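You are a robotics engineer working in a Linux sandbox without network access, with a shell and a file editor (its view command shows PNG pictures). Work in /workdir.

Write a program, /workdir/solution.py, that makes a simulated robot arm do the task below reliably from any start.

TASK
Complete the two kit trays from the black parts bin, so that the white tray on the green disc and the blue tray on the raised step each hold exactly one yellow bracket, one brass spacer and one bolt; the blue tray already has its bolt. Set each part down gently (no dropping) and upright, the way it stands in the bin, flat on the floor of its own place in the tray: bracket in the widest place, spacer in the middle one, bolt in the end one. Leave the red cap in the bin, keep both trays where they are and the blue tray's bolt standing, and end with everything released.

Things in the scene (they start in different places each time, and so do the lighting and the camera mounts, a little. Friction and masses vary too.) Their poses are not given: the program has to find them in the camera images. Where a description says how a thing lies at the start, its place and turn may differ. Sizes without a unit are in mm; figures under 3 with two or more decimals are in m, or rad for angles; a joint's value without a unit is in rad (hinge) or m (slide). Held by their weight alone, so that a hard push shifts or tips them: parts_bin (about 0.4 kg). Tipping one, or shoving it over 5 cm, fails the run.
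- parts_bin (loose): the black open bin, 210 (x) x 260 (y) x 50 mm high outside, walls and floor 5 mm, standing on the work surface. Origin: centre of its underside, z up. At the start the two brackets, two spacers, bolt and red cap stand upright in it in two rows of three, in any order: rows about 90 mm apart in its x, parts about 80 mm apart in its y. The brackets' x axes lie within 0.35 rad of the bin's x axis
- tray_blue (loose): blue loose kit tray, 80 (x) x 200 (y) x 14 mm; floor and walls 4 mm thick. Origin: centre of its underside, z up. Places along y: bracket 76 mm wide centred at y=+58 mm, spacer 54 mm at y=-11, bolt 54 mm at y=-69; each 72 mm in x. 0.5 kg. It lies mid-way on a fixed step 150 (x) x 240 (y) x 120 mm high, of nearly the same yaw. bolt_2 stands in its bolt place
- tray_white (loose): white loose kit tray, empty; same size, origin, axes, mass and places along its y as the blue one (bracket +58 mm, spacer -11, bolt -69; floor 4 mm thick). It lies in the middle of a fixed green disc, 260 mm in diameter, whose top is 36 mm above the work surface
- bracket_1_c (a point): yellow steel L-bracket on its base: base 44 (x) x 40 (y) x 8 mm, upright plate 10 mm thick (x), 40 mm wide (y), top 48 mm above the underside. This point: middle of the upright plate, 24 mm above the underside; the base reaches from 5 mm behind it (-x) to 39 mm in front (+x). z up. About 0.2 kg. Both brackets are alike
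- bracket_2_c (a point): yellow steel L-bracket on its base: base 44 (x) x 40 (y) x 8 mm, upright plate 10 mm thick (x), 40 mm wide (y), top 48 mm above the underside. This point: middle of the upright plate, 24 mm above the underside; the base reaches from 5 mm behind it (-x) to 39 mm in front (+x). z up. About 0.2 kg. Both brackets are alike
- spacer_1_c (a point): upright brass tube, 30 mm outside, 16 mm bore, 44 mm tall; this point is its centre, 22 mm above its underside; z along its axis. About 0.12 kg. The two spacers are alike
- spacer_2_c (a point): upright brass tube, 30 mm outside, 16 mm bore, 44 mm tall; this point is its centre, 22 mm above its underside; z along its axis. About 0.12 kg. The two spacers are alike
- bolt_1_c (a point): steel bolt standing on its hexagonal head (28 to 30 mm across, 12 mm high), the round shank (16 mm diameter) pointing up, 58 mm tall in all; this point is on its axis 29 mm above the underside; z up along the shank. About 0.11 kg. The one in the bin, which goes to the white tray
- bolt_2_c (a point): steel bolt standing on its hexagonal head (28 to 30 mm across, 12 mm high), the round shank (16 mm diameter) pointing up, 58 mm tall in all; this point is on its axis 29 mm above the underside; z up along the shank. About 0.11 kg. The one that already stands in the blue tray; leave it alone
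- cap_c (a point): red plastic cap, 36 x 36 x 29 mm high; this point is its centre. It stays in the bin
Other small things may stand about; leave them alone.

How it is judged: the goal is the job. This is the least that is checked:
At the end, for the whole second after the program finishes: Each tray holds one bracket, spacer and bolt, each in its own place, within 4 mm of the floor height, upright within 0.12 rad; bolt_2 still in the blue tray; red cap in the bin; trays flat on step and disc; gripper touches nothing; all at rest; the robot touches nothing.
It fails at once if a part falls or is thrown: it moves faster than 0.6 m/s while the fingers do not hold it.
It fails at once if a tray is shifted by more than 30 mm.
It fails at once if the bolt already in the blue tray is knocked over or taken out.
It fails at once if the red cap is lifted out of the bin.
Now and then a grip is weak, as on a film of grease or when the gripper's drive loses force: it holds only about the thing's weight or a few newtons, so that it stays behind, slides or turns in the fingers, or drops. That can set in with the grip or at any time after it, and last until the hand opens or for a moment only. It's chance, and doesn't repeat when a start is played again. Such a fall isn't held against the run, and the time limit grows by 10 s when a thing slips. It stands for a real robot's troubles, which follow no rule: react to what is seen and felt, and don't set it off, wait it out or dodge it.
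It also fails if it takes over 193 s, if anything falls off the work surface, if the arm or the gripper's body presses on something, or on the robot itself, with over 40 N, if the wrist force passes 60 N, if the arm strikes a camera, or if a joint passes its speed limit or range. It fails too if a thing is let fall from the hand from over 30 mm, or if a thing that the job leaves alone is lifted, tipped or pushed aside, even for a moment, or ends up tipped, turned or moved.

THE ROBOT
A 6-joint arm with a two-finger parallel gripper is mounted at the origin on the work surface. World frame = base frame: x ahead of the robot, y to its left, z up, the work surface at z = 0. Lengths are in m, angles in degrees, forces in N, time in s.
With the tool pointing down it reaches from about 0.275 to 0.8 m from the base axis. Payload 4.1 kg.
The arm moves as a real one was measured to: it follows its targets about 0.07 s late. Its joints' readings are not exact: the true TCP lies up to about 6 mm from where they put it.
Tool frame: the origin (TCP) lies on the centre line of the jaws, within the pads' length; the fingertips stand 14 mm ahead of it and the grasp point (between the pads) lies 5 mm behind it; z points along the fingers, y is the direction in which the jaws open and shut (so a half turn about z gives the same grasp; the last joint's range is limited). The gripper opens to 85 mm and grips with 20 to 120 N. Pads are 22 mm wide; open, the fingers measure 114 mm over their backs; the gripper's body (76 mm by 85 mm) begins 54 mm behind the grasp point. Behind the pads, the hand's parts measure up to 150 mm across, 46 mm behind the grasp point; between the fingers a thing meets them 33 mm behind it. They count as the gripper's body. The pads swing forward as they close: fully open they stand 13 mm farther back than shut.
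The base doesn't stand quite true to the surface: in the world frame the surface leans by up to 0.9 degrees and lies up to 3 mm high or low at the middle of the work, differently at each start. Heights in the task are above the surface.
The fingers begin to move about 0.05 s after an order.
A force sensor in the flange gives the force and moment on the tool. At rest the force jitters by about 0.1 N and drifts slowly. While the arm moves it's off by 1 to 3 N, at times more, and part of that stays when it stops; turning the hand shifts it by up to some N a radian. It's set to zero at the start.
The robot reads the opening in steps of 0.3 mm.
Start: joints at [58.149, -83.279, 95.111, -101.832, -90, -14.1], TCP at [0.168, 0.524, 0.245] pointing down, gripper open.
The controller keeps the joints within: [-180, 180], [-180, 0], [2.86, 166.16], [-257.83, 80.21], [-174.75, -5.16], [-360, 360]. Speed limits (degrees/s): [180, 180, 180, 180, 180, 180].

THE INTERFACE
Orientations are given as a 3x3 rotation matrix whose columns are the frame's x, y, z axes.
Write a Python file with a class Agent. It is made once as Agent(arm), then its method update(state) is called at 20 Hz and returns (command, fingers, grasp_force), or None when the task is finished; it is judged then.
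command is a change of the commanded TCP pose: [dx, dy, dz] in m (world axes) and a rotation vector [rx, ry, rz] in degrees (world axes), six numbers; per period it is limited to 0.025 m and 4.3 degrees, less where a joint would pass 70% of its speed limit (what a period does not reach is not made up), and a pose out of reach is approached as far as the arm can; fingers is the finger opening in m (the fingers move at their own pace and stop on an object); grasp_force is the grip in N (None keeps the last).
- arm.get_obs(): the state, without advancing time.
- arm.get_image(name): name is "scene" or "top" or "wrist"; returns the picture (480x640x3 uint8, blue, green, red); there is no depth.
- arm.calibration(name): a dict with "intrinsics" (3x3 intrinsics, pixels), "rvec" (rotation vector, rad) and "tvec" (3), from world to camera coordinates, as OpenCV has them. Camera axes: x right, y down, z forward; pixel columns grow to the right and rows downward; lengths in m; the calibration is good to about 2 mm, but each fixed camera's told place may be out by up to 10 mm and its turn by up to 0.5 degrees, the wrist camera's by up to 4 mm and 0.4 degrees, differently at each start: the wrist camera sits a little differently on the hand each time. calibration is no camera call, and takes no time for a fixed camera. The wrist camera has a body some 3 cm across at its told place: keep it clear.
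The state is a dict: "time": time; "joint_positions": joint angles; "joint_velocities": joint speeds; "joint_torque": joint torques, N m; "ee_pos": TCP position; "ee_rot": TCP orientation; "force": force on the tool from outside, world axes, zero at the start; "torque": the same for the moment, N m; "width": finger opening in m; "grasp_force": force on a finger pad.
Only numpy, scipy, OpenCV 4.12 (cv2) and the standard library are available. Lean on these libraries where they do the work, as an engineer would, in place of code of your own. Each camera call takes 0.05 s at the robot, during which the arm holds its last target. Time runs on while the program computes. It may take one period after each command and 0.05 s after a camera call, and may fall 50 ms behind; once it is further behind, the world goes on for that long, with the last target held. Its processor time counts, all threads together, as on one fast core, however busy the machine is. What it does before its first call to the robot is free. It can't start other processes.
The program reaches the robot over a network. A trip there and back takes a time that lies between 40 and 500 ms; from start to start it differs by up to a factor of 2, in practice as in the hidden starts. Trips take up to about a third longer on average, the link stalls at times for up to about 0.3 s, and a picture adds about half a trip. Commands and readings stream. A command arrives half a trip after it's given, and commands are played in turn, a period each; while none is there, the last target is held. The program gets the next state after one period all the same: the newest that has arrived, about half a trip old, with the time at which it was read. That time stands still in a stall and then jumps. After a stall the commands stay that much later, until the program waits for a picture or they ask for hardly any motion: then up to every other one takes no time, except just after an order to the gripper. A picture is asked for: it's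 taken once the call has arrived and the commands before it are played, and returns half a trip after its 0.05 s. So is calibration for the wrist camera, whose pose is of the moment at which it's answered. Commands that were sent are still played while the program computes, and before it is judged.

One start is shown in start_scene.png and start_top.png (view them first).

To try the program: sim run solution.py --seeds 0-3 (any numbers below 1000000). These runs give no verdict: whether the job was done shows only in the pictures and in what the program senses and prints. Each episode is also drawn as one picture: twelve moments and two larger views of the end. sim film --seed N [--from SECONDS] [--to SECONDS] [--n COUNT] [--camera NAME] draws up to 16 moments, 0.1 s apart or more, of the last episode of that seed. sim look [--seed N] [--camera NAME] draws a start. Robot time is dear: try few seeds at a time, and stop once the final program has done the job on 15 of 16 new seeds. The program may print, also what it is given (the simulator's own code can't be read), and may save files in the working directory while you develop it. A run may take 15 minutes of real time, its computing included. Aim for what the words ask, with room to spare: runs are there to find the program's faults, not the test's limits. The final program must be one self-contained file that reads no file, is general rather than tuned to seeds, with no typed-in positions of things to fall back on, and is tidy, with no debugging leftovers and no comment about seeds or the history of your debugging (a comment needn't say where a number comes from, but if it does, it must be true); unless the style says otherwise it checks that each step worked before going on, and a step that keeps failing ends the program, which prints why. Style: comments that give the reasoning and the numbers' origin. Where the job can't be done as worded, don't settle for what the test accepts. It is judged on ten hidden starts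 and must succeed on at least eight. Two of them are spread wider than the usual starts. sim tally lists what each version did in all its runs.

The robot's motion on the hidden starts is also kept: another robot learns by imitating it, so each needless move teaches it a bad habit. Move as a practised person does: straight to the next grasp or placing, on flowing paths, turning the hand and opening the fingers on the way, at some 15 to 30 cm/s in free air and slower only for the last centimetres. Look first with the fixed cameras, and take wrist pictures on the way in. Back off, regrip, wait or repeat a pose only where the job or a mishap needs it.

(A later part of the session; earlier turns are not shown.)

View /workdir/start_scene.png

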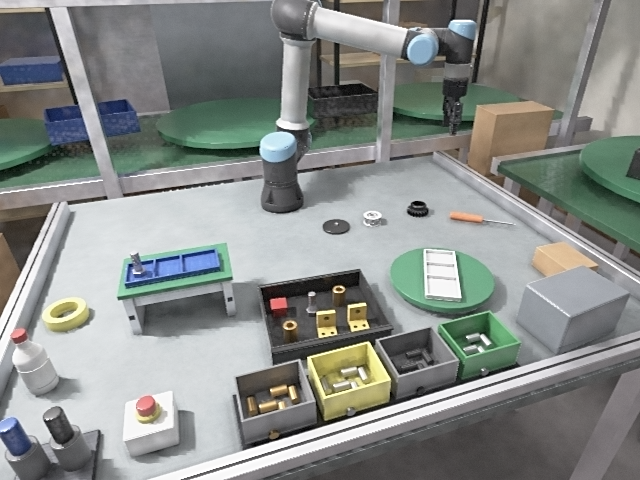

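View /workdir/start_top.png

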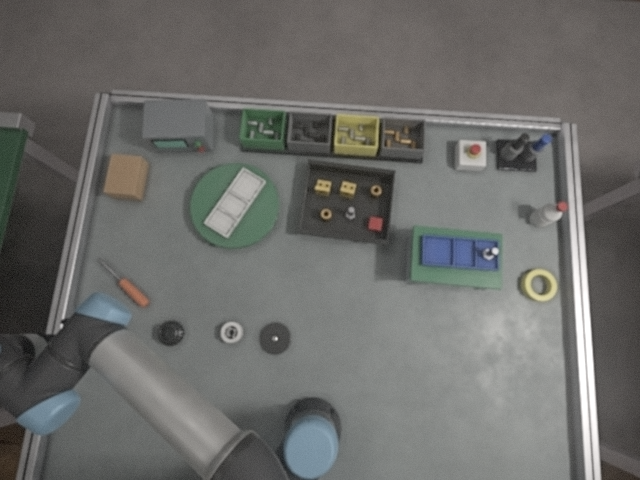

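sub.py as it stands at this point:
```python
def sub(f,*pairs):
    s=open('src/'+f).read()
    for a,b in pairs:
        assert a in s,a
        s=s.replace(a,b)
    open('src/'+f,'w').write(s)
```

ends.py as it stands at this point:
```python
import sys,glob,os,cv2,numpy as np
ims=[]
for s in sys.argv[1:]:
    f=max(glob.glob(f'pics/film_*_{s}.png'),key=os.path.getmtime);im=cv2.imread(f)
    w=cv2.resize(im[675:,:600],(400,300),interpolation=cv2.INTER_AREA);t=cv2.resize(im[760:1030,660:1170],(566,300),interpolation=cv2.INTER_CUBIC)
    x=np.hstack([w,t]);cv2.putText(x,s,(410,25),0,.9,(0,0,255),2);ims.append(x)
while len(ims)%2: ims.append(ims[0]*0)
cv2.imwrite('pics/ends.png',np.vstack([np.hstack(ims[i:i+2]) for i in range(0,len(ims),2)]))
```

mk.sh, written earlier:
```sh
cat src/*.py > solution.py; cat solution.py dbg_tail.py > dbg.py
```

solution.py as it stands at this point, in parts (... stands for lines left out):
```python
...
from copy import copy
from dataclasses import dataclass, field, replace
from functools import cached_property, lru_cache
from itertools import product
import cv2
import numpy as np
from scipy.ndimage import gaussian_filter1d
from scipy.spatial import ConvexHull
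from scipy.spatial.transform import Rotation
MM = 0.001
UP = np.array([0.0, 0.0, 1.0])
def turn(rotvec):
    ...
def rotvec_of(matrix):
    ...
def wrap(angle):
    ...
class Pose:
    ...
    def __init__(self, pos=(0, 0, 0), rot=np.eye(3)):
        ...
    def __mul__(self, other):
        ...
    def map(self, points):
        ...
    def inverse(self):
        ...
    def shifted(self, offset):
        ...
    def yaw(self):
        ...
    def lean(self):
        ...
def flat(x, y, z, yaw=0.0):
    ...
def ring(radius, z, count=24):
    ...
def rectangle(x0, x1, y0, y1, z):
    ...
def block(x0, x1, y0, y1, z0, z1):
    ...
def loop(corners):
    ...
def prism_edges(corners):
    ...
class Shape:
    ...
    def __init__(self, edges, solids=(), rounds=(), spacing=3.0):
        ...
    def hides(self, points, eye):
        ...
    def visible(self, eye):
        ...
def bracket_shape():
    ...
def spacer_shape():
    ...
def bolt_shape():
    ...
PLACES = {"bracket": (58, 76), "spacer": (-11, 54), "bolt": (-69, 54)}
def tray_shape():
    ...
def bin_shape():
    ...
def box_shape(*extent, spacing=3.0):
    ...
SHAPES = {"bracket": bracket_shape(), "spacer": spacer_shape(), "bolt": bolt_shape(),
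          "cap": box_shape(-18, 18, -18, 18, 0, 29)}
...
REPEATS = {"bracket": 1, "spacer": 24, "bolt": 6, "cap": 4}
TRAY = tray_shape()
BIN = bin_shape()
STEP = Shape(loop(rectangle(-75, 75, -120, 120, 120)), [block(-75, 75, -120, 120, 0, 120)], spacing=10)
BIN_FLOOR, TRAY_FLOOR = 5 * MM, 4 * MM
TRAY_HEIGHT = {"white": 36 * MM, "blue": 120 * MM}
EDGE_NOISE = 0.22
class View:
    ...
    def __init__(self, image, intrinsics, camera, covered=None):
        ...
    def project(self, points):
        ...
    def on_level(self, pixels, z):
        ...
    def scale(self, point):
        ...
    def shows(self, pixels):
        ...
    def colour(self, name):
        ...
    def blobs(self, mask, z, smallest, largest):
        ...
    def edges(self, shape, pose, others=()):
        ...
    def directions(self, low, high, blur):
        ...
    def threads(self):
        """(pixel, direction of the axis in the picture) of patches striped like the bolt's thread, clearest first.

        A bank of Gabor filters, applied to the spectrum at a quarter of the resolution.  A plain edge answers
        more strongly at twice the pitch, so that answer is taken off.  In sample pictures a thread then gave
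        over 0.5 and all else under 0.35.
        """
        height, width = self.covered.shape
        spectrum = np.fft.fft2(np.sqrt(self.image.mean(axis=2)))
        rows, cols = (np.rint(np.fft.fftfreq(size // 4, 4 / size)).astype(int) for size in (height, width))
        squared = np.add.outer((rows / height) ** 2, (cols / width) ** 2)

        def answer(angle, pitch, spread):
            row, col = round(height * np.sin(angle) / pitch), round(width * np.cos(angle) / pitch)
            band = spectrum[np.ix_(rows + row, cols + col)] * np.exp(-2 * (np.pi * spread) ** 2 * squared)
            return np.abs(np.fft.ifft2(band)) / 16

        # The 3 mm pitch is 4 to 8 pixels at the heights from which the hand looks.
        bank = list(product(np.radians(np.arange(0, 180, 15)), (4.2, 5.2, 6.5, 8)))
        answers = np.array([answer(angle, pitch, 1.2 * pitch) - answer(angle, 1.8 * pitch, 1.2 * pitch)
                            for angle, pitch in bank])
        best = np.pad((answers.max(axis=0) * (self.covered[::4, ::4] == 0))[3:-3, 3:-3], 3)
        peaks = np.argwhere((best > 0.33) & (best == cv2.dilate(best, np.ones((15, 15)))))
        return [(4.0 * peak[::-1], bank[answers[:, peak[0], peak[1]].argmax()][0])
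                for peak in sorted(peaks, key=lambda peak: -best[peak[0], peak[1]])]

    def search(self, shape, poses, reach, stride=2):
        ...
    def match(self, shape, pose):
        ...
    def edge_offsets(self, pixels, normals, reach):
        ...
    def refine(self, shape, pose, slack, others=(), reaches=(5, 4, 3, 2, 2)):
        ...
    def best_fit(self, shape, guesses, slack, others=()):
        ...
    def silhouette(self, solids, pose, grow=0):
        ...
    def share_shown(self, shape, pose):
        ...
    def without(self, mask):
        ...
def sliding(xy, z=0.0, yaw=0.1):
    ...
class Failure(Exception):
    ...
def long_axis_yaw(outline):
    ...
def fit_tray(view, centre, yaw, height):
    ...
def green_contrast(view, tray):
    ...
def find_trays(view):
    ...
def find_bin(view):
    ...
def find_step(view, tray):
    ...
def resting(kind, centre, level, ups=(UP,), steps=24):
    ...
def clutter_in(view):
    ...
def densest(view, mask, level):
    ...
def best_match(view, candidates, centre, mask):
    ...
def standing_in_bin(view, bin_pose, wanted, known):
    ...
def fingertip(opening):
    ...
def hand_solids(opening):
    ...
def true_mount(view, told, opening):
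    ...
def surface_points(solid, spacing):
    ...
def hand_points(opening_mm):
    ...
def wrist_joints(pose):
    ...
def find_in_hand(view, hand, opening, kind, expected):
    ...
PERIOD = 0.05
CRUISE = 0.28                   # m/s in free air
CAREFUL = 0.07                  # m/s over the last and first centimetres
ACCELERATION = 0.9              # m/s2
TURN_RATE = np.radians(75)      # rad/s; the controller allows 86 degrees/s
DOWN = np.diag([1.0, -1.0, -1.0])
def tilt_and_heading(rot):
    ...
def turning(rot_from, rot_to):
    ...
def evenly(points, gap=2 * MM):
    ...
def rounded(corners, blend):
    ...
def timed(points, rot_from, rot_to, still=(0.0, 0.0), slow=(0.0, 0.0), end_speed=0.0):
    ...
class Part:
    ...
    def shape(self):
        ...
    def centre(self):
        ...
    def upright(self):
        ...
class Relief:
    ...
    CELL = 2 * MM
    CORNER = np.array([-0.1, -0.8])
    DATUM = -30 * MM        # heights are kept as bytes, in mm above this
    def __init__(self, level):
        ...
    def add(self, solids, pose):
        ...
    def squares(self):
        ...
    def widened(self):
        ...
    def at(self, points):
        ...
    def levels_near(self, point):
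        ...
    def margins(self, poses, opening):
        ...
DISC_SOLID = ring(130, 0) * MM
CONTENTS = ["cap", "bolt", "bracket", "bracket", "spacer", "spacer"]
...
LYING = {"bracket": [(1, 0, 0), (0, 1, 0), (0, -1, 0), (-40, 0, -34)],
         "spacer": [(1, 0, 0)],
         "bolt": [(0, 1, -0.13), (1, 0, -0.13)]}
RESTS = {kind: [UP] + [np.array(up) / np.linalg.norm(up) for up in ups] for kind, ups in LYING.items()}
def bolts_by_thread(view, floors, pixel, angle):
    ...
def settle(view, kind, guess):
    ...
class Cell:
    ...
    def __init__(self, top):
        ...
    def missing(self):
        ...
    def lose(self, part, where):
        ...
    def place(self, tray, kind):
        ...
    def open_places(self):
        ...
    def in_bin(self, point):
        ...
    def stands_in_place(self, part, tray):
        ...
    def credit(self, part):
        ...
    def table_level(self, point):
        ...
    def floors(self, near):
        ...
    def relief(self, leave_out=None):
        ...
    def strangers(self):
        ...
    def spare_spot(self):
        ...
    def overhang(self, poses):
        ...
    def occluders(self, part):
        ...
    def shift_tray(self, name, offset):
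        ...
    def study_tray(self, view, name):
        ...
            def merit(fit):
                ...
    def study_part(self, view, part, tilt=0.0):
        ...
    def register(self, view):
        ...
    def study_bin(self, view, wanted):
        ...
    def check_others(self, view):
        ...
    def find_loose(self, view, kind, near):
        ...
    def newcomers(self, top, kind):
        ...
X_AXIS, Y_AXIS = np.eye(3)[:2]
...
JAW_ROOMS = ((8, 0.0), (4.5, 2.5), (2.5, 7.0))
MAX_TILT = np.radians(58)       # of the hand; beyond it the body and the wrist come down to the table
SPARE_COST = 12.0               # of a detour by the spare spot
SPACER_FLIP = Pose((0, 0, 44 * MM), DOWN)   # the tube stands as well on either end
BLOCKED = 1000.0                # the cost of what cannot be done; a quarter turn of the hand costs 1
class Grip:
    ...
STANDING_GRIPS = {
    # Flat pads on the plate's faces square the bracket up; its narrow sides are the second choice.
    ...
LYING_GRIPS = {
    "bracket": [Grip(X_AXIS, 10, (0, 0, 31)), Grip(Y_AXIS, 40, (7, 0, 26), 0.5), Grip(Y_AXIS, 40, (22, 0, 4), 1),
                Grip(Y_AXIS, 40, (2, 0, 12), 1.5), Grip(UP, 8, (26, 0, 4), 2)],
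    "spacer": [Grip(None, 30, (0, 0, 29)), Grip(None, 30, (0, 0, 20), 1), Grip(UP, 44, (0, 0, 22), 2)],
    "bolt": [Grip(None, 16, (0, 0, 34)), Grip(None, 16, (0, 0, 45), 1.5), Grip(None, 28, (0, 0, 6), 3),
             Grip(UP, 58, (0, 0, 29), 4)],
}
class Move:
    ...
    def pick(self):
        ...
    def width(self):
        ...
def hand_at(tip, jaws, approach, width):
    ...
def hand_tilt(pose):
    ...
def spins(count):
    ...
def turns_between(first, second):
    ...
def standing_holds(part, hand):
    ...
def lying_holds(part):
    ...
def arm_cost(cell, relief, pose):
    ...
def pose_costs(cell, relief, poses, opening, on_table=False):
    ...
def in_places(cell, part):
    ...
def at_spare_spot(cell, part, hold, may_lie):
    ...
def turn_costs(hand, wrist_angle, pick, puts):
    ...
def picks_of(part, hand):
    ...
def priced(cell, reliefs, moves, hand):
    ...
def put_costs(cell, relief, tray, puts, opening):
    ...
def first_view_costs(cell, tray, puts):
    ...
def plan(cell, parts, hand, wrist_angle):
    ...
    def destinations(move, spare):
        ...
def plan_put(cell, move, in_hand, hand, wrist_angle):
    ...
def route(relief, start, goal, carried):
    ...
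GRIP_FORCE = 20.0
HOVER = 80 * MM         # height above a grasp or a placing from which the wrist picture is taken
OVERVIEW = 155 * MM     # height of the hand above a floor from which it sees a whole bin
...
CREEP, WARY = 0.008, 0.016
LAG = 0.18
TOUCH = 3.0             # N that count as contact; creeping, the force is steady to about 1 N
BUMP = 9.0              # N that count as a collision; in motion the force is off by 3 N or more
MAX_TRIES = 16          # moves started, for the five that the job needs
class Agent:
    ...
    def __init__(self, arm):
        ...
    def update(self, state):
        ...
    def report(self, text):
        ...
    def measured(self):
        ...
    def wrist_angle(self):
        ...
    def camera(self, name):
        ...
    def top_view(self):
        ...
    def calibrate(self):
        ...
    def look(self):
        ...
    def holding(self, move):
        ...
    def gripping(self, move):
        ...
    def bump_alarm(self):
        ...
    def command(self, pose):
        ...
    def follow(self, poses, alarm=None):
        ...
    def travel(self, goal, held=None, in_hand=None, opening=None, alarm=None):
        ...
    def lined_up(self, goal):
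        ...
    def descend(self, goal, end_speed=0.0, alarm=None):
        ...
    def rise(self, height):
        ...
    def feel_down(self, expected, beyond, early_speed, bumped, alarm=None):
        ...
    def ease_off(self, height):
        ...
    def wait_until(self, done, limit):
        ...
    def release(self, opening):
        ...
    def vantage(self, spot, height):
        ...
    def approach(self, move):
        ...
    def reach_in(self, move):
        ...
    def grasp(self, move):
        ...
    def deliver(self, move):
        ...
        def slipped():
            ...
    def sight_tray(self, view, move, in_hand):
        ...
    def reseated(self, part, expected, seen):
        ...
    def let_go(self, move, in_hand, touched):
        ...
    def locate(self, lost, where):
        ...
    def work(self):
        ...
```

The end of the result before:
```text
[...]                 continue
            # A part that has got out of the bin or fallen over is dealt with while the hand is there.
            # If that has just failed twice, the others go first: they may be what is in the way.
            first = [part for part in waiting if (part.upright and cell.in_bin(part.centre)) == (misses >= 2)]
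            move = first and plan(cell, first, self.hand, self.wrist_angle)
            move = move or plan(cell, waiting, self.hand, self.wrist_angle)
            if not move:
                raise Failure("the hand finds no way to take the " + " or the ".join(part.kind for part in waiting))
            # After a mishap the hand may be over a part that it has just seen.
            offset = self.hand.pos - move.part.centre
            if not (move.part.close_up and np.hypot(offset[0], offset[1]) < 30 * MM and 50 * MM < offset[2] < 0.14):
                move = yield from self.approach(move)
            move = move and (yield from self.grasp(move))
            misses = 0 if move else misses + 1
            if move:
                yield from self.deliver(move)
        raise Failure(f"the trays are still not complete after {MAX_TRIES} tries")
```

```bash
cd /workdir && python3 - <<'E'
from sub import sub
sub('10_vision.py',('over 0.5 and all else under 0.35.','0.45 or more and all else under 0.3.'))
E
sh mk.sh; awk 'length>120' solution.py; grep -nE "seed|debug|pickle|open\(|TODO" solution.py; md5sum solution.py; sim run solution.py --seeds 372,400-404 2>&1 | grep -v drawn; python3 ends.py 372 400 401 402 403 404; sim tally | tail -1
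```

View /workdir/pics/ends.png

```text
c1e0b77576fed3feb880d6d3e165aad7  solution.py
seed 372: ran (43.03 s, 0.49 s of it while the program computed)
  peaks (forces smoothed over 0.04 s; joint_speed as a share of its limit): {'wrist_N': 24.01, 'joint_speed': 0.53}
  printed:
       9.1 s  bolt set down in the white tray
      16.2 s  spacer set down in the white tray
      24.6 s  spacer set down in the blue tray
      32.6 s  bracket set down in the blue tray
      40.8 s  bracket set down in the white tray
      41.7 s  both trays are complete
seed 400: ran (52.15 s, 0.74 s of it while the program computed)
  peaks (forces smoothed over 0.04 s; joint_speed as a share of its limit): {'wrist_N': 15.2, 'joint_speed': 0.29}
  printed:
      11.3 s  spacer set down in the white tray
      18.9 s  bolt set down in the white tray
      27.6 s  spacer set down in the blue tray
      37.1 s  bracket set down in the white tray
      41.2 s  the bracket slipped out of the fingers
      41.9 s  found the bracket standing
      50.0 s  bracket set down in the blue tray
      50.8 s  both trays are complete
seed 401: ran (45.23 s, 0.65 s of it while the program computed)
  peaks (forces smoothed over 0.04 s; joint_speed as a share of its limit): {'wrist_N': 16.47, 'joint_speed': 0.46}
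  printed:
      10.2 s  bolt set down in the white tray
      18.4 s  spacer set down in the white tray
      26.8 s  spacer set down in the blue tray
      34.2 s  bracket set down in the blue tray
      43.1 s  bracket set down in the white tray
      43.9 s  both trays are complete
seed 402: ran (47.28 s, 0.57 s of it while the program computed)
  peaks (forces smoothed over 0.04 s; joint_speed as a share of its limit): {'wrist_N': 21.8, 'joint_speed': 0.48}
  printed:
       9.6 s  spacer set down in the blue tray
      18.0 s  bolt set down in the white tray
      26.6 s  spacer set down in the white tray
      30.3 s  the bracket slipped out of the fingers
      31.1 s  found the bracket standing
      36.8 s  bracket set down in the white tray
      45.1 s  bracket set down in the blue tray
      45.9 s  both trays are complete
seed 403: ran (49.64 s, 0.54 s of it while the program computed)
  peaks (forces smoothed over 0.04 s; joint_speed as a share of its limit): {'wrist_N': 13.57, 'joint_speed': 0.41}
  printed:
      10.4 s  spacer set down in the white tray
      17.4 s  bolt set down in the white tray
      23.7 s  the spacer has slid 5 mm and turned 0 degrees
      26.8 s  spacer set down in the blue tray
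      37.1 s  bracket set down in the blue tray
      47.6 s  bracket set down in the white tray
      48.3 s  both trays are complete
seed 404: ran (45.88 s, 0.62 s of it while the program computed)
  peaks (forces smoothed over 0.04 s; joint_speed as a share of its limit): {'wrist_N': 21.97, 'joint_speed': 0.51}
  printed:
       9.4 s  spacer set down in the blue tray
      17.4 s  spacer set down in the white tray
      26.9 s  bracket set down in the blue tray
      35.6 s  bolt set down in the white tray
      43.7 s  bracket set down in the white tray
      44.5 s  both trays are complete
6 run
version 15, solution.py as it stands: 6 runs, on seeds 372,400-404; peak wrist force 24 N, highest fall 5 mm, largest shift of a thing to be left alone 0 mm
```

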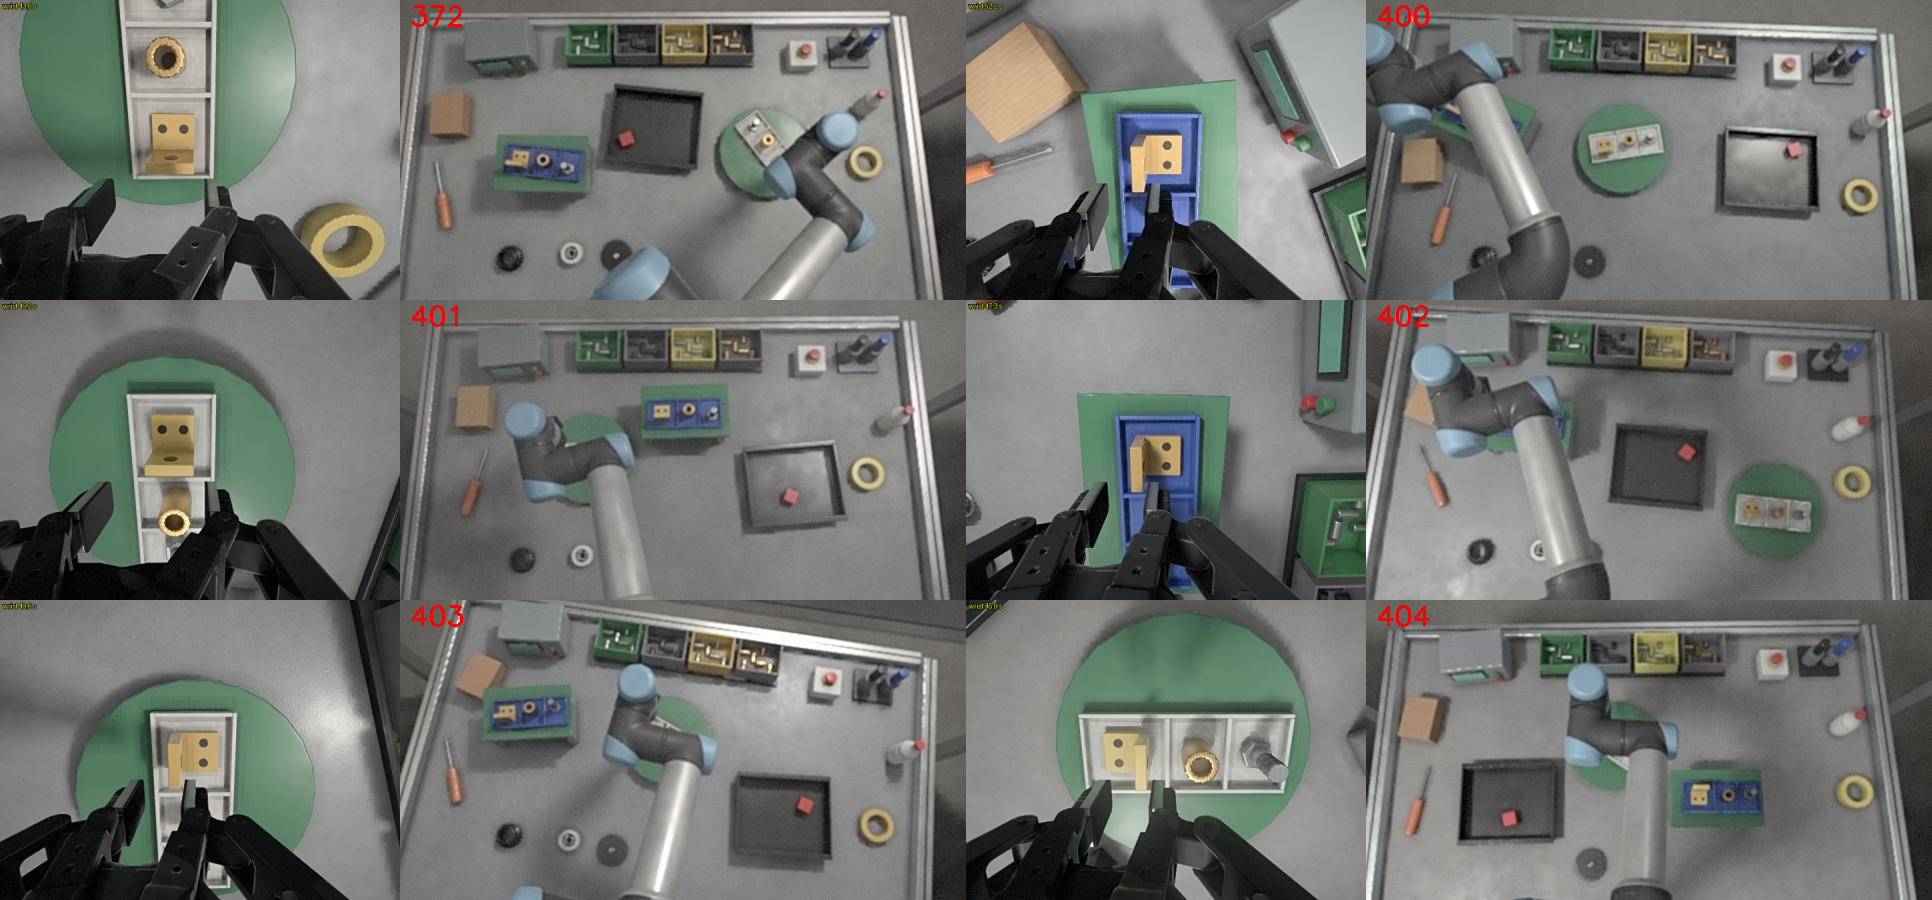

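```bash
cd /workdir && sim run solution.py --seeds 405-409 2>&1 | grep -v drawn; python3 ends.py 405 406 407 408 409; sim tally | tail -1
```

View /workdir/pics/ends.png

```text
seed 405: ran (46.22 s, 0.55 s of it while the program computed)
  peaks (forces smoothed over 0.04 s; joint_speed as a share of its limit): {'wrist_N': 23.34, 'joint_speed': 0.55}
  printed:
      11.7 s  spacer set down in the blue tray
      20.8 s  bolt set down in the white tray
      27.6 s  spacer set down in the white tray
      35.8 s  bracket set down in the white tray
      44.1 s  bracket set down in the blue tray
      44.9 s  both trays are complete
seed 406: ran (47.94 s, 0.59 s of it while the program computed)
  peaks (forces smoothed over 0.04 s; joint_speed as a share of its limit): {'wrist_N': 19.23, 'joint_speed': 0.54}
  printed:
       8.8 s  spacer set down in the blue tray
      17.2 s  bolt set down in the white tray
      26.5 s  spacer set down in the white tray
      36.2 s  bracket set down in the blue tray
      45.8 s  bracket set down in the white tray
      46.6 s  both trays are complete
seed 407: ran (44.26 s, 0.6 s of it while the program computed)
  peaks (forces smoothed over 0.04 s; joint_speed as a share of its limit): {'wrist_N': 31.1, 'joint_speed': 0.51}
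  printed:
       9.5 s  spacer set down in the blue tray
      17.5 s  bolt set down in the white tray
      24.6 s  spacer set down in the white tray
      27.9 s  the bracket slipped out of the fingers
      28.4 s  found the bracket standing
      33.6 s  bracket set down in the white tray
      42.1 s  bracket set down in the blue tray
      42.9 s  both trays are complete
seed 408: ran (52.78 s, 0.52 s of it while the program computed)
  peaks (forces smoothed over 0.04 s; joint_speed as a share of its limit): {'wrist_N': 14.48, 'joint_speed': 0.43}
  printed:
      10.7 s  spacer set down in the blue tray
      19.3 s  bracket set down in the white tray
      29.9 s  spacer set down in the white tray
      40.7 s  bolt set down in the white tray
      50.6 s  bracket set down in the blue tray
      51.4 s  both trays are complete
seed 409: ran (43.93 s, 0.62 s of it while the program computed)
  peaks (forces smoothed over 0.04 s; joint_speed as a share of its limit): {'wrist_N': 18.93, 'joint_speed': 0.46}
  printed:
      10.1 s  spacer set down in the white tray
      15.5 s  the bolt has slid 1 mm and turned 3 degrees
      17.8 s  bolt set down in the white tray
      26.5 s  spacer set down in the blue tray
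      34.1 s  bracket set down in the blue tray
      41.8 s  bracket set down in the white tray
      42.6 s  both trays are complete
5 run
version 15, solution.py as it stands: 11 runs, on seeds 372,400-409; peak wrist force 31 N, highest fall 5 mm, largest shift of a thing to be left alone 0 mm
```

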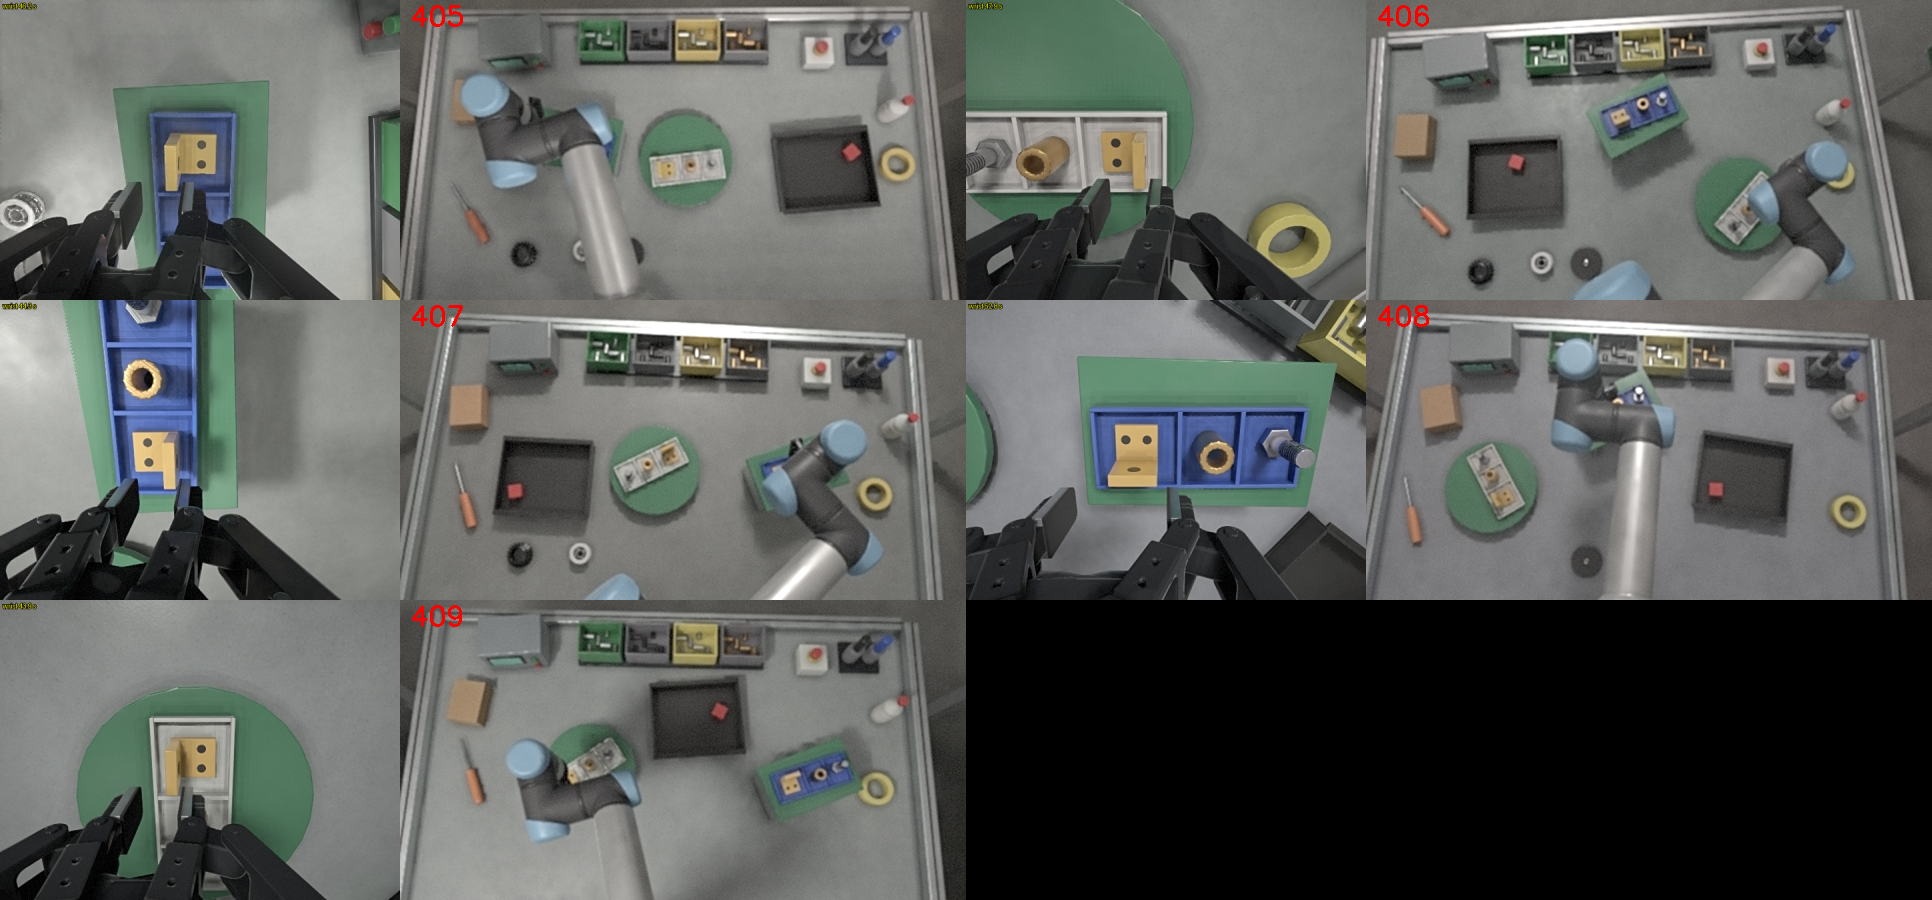

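```bash
cd /workdir && sim run solution.py --seeds 410-415 2>&1 | grep -v drawn; python3 ends.py 410 411 412 413 414 415; sim tally | tail -6; md5sum solution.py; wc -l solution.py
```

View /workdir/pics/ends.png

```text
seed 410: ran (44.49 s, 0.55 s of it while the program computed)
  peaks (forces smoothed over 0.04 s; joint_speed as a share of its limit): {'wrist_N': 26.35, 'joint_speed': 0.43}
  printed:
       9.8 s  spacer set down in the blue tray
      19.2 s  bracket set down in the blue tray
      26.9 s  bolt set down in the white tray
      34.3 s  spacer set down in the white tray
      42.4 s  bracket set down in the white tray
      43.2 s  both trays are complete
seed 411: ran (52.44 s, 0.57 s of it while the program computed)
  peaks (forces smoothed over 0.04 s; joint_speed as a share of its limit): {'wrist_N': 14.6, 'joint_speed': 0.42}
  printed:
      11.0 s  spacer set down in the blue tray
      19.6 s  bracket set down in the blue tray
      28.4 s  bracket set down in the white tray
      39.3 s  spacer set down in the white tray
      50.2 s  bolt set down in the white tray
      51.1 s  both trays are complete
seed 412: ran (41.41 s, 0.75 s of it while the program computed)
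  peaks (forces smoothed over 0.04 s; joint_speed as a share of its limit): {'wrist_N': 26.0, 'joint_speed': 0.31}
  printed:
       8.9 s  bolt set down in the white tray
      16.8 s  spacer set down in the blue tray
      25.0 s  bracket set down in the blue tray
      32.4 s  bracket set down in the white tray
      39.3 s  spacer set down in the white tray
      40.1 s  both trays are complete
seed 413: ran (46.56 s, 0.53 s of it while the program computed)
  peaks (forces smoothed over 0.04 s; joint_speed as a share of its limit): {'wrist_N': 14.57, 'joint_speed': 0.5}
  printed:
      12.7 s  spacer set down in the white tray
      20.4 s  spacer set down in the blue tray
      28.2 s  bolt set down in the white tray
      36.3 s  bracket set down in the blue tray
      44.4 s  bracket set down in the white tray
      45.2 s  both trays are complete
seed 414: ran (49.19 s, 0.44 s of it while the program computed)
  peaks (forces smoothed over 0.04 s; joint_speed as a share of its limit): {'wrist_N': 13.94, 'joint_speed': 0.46}
  printed:
      11.5 s  bolt set down in the white tray
      20.5 s  spacer set down in the blue tray
      30.3 s  spacer set down in the white tray
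      39.1 s  bracket set down in the blue tray
      47.1 s  bracket set down in the white tray
      47.9 s  both trays are complete
seed 415: ran (49.78 s, 0.53 s of it while the program computed)
  peaks (forces smoothed over 0.04 s; joint_speed as a share of its limit): {'wrist_N': 15.83, 'joint_speed': 0.38}
  printed:
      10.6 s  spacer set down in the blue tray
      19.7 s  bolt set down in the white tray
      28.1 s  bracket set down in the blue tray
      38.0 s  spacer set down in the white tray
      47.7 s  bracket set down in the white tray
      48.5 s  both trays are complete
6 run
version 10, inj.py: 4 runs, on seeds 3,7,12,20; peak wrist force 60 N, highest fall 130 mm, largest shift of a thing to be left alone 2 mm
version 11, dbg.py: 4 runs, on seeds 102,106-108; peak wrist force 20 N, highest fall 8 mm, largest shift of a thing to be left alone 0 mm
version 12, inj.py: 4 runs, on seeds 30-33; peak wrist force 50 N, highest fall 109 mm, largest shift of a thing to be left alone 0 mm
version 13, inj.py: 3 runs, on seeds 31-33; peak wrist force 32 N, highest fall 133 mm, largest shift of a thing to be left alone 0 mm
version 14, solution.py: 10 runs, on seeds 200-209; peak wrist force 18 N, highest fall 0 mm, largest shift of a thing to be left alone 0 mm
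version 15, solution.py as it stands: 17 runs, on seeds 372,400-415; peak wrist force 31 N, highest fall 5 mm, largest shift of a thing to be left alone 0 mm
c1e0b77576fed3feb880d6d3e165aad7  solution.py
1931 solution.py
```

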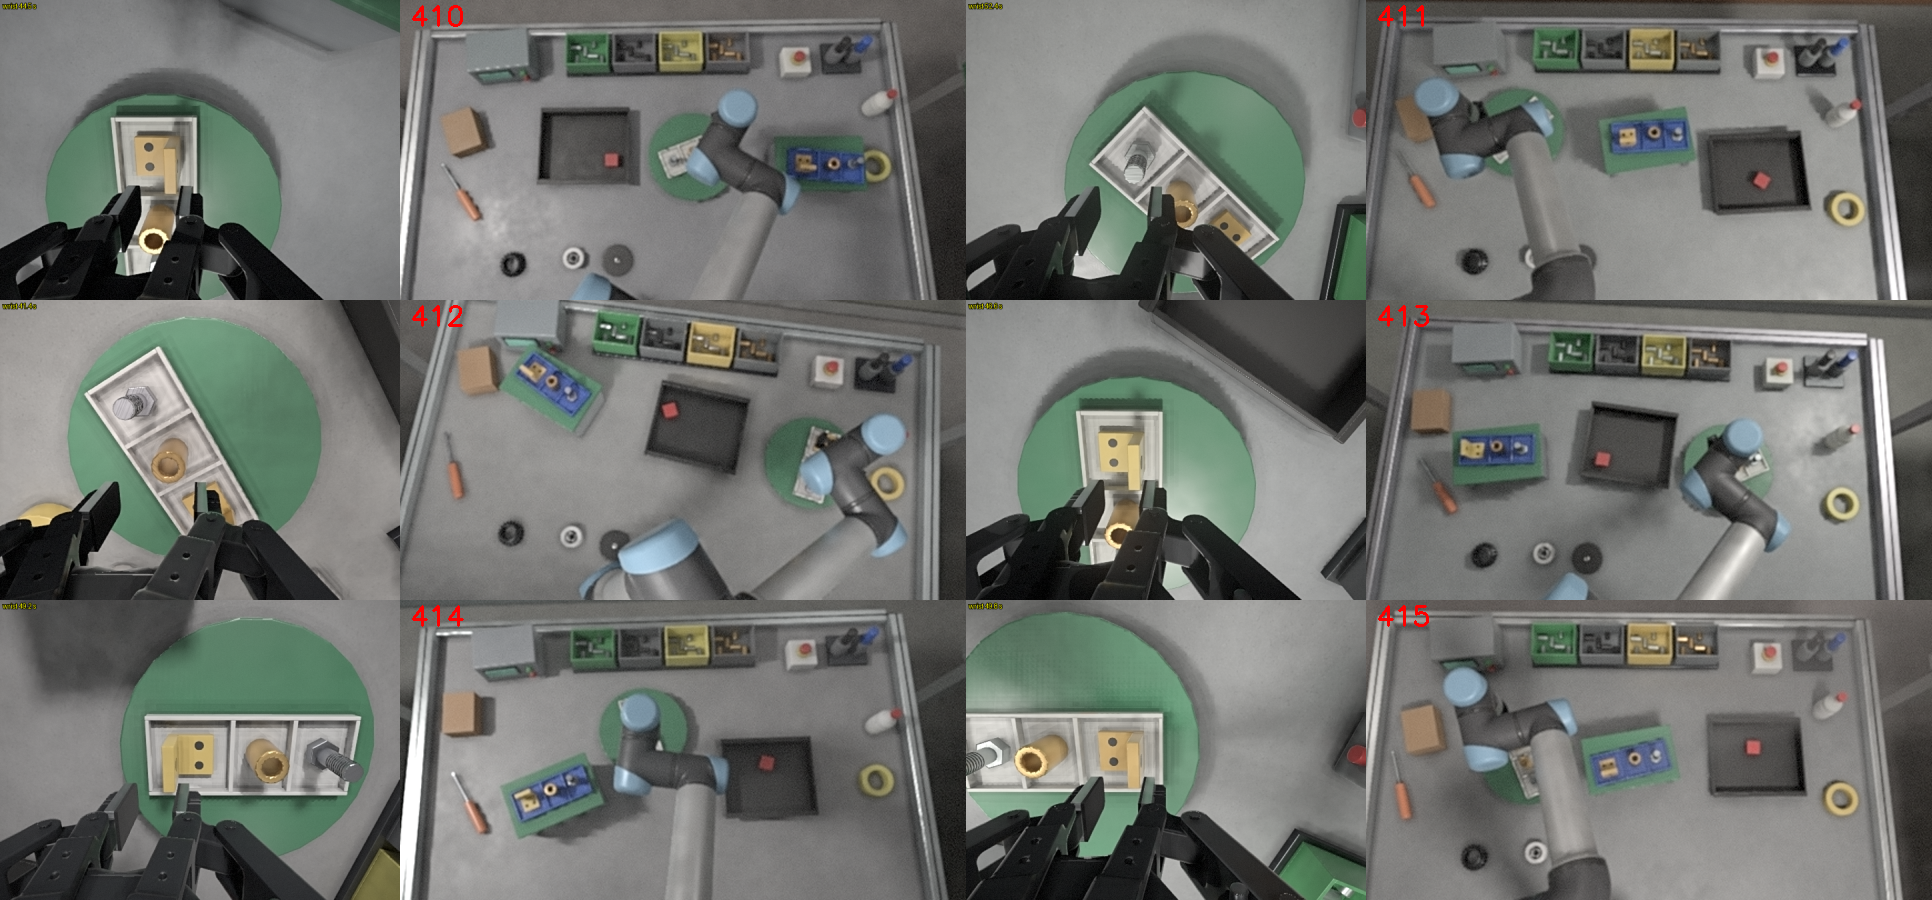

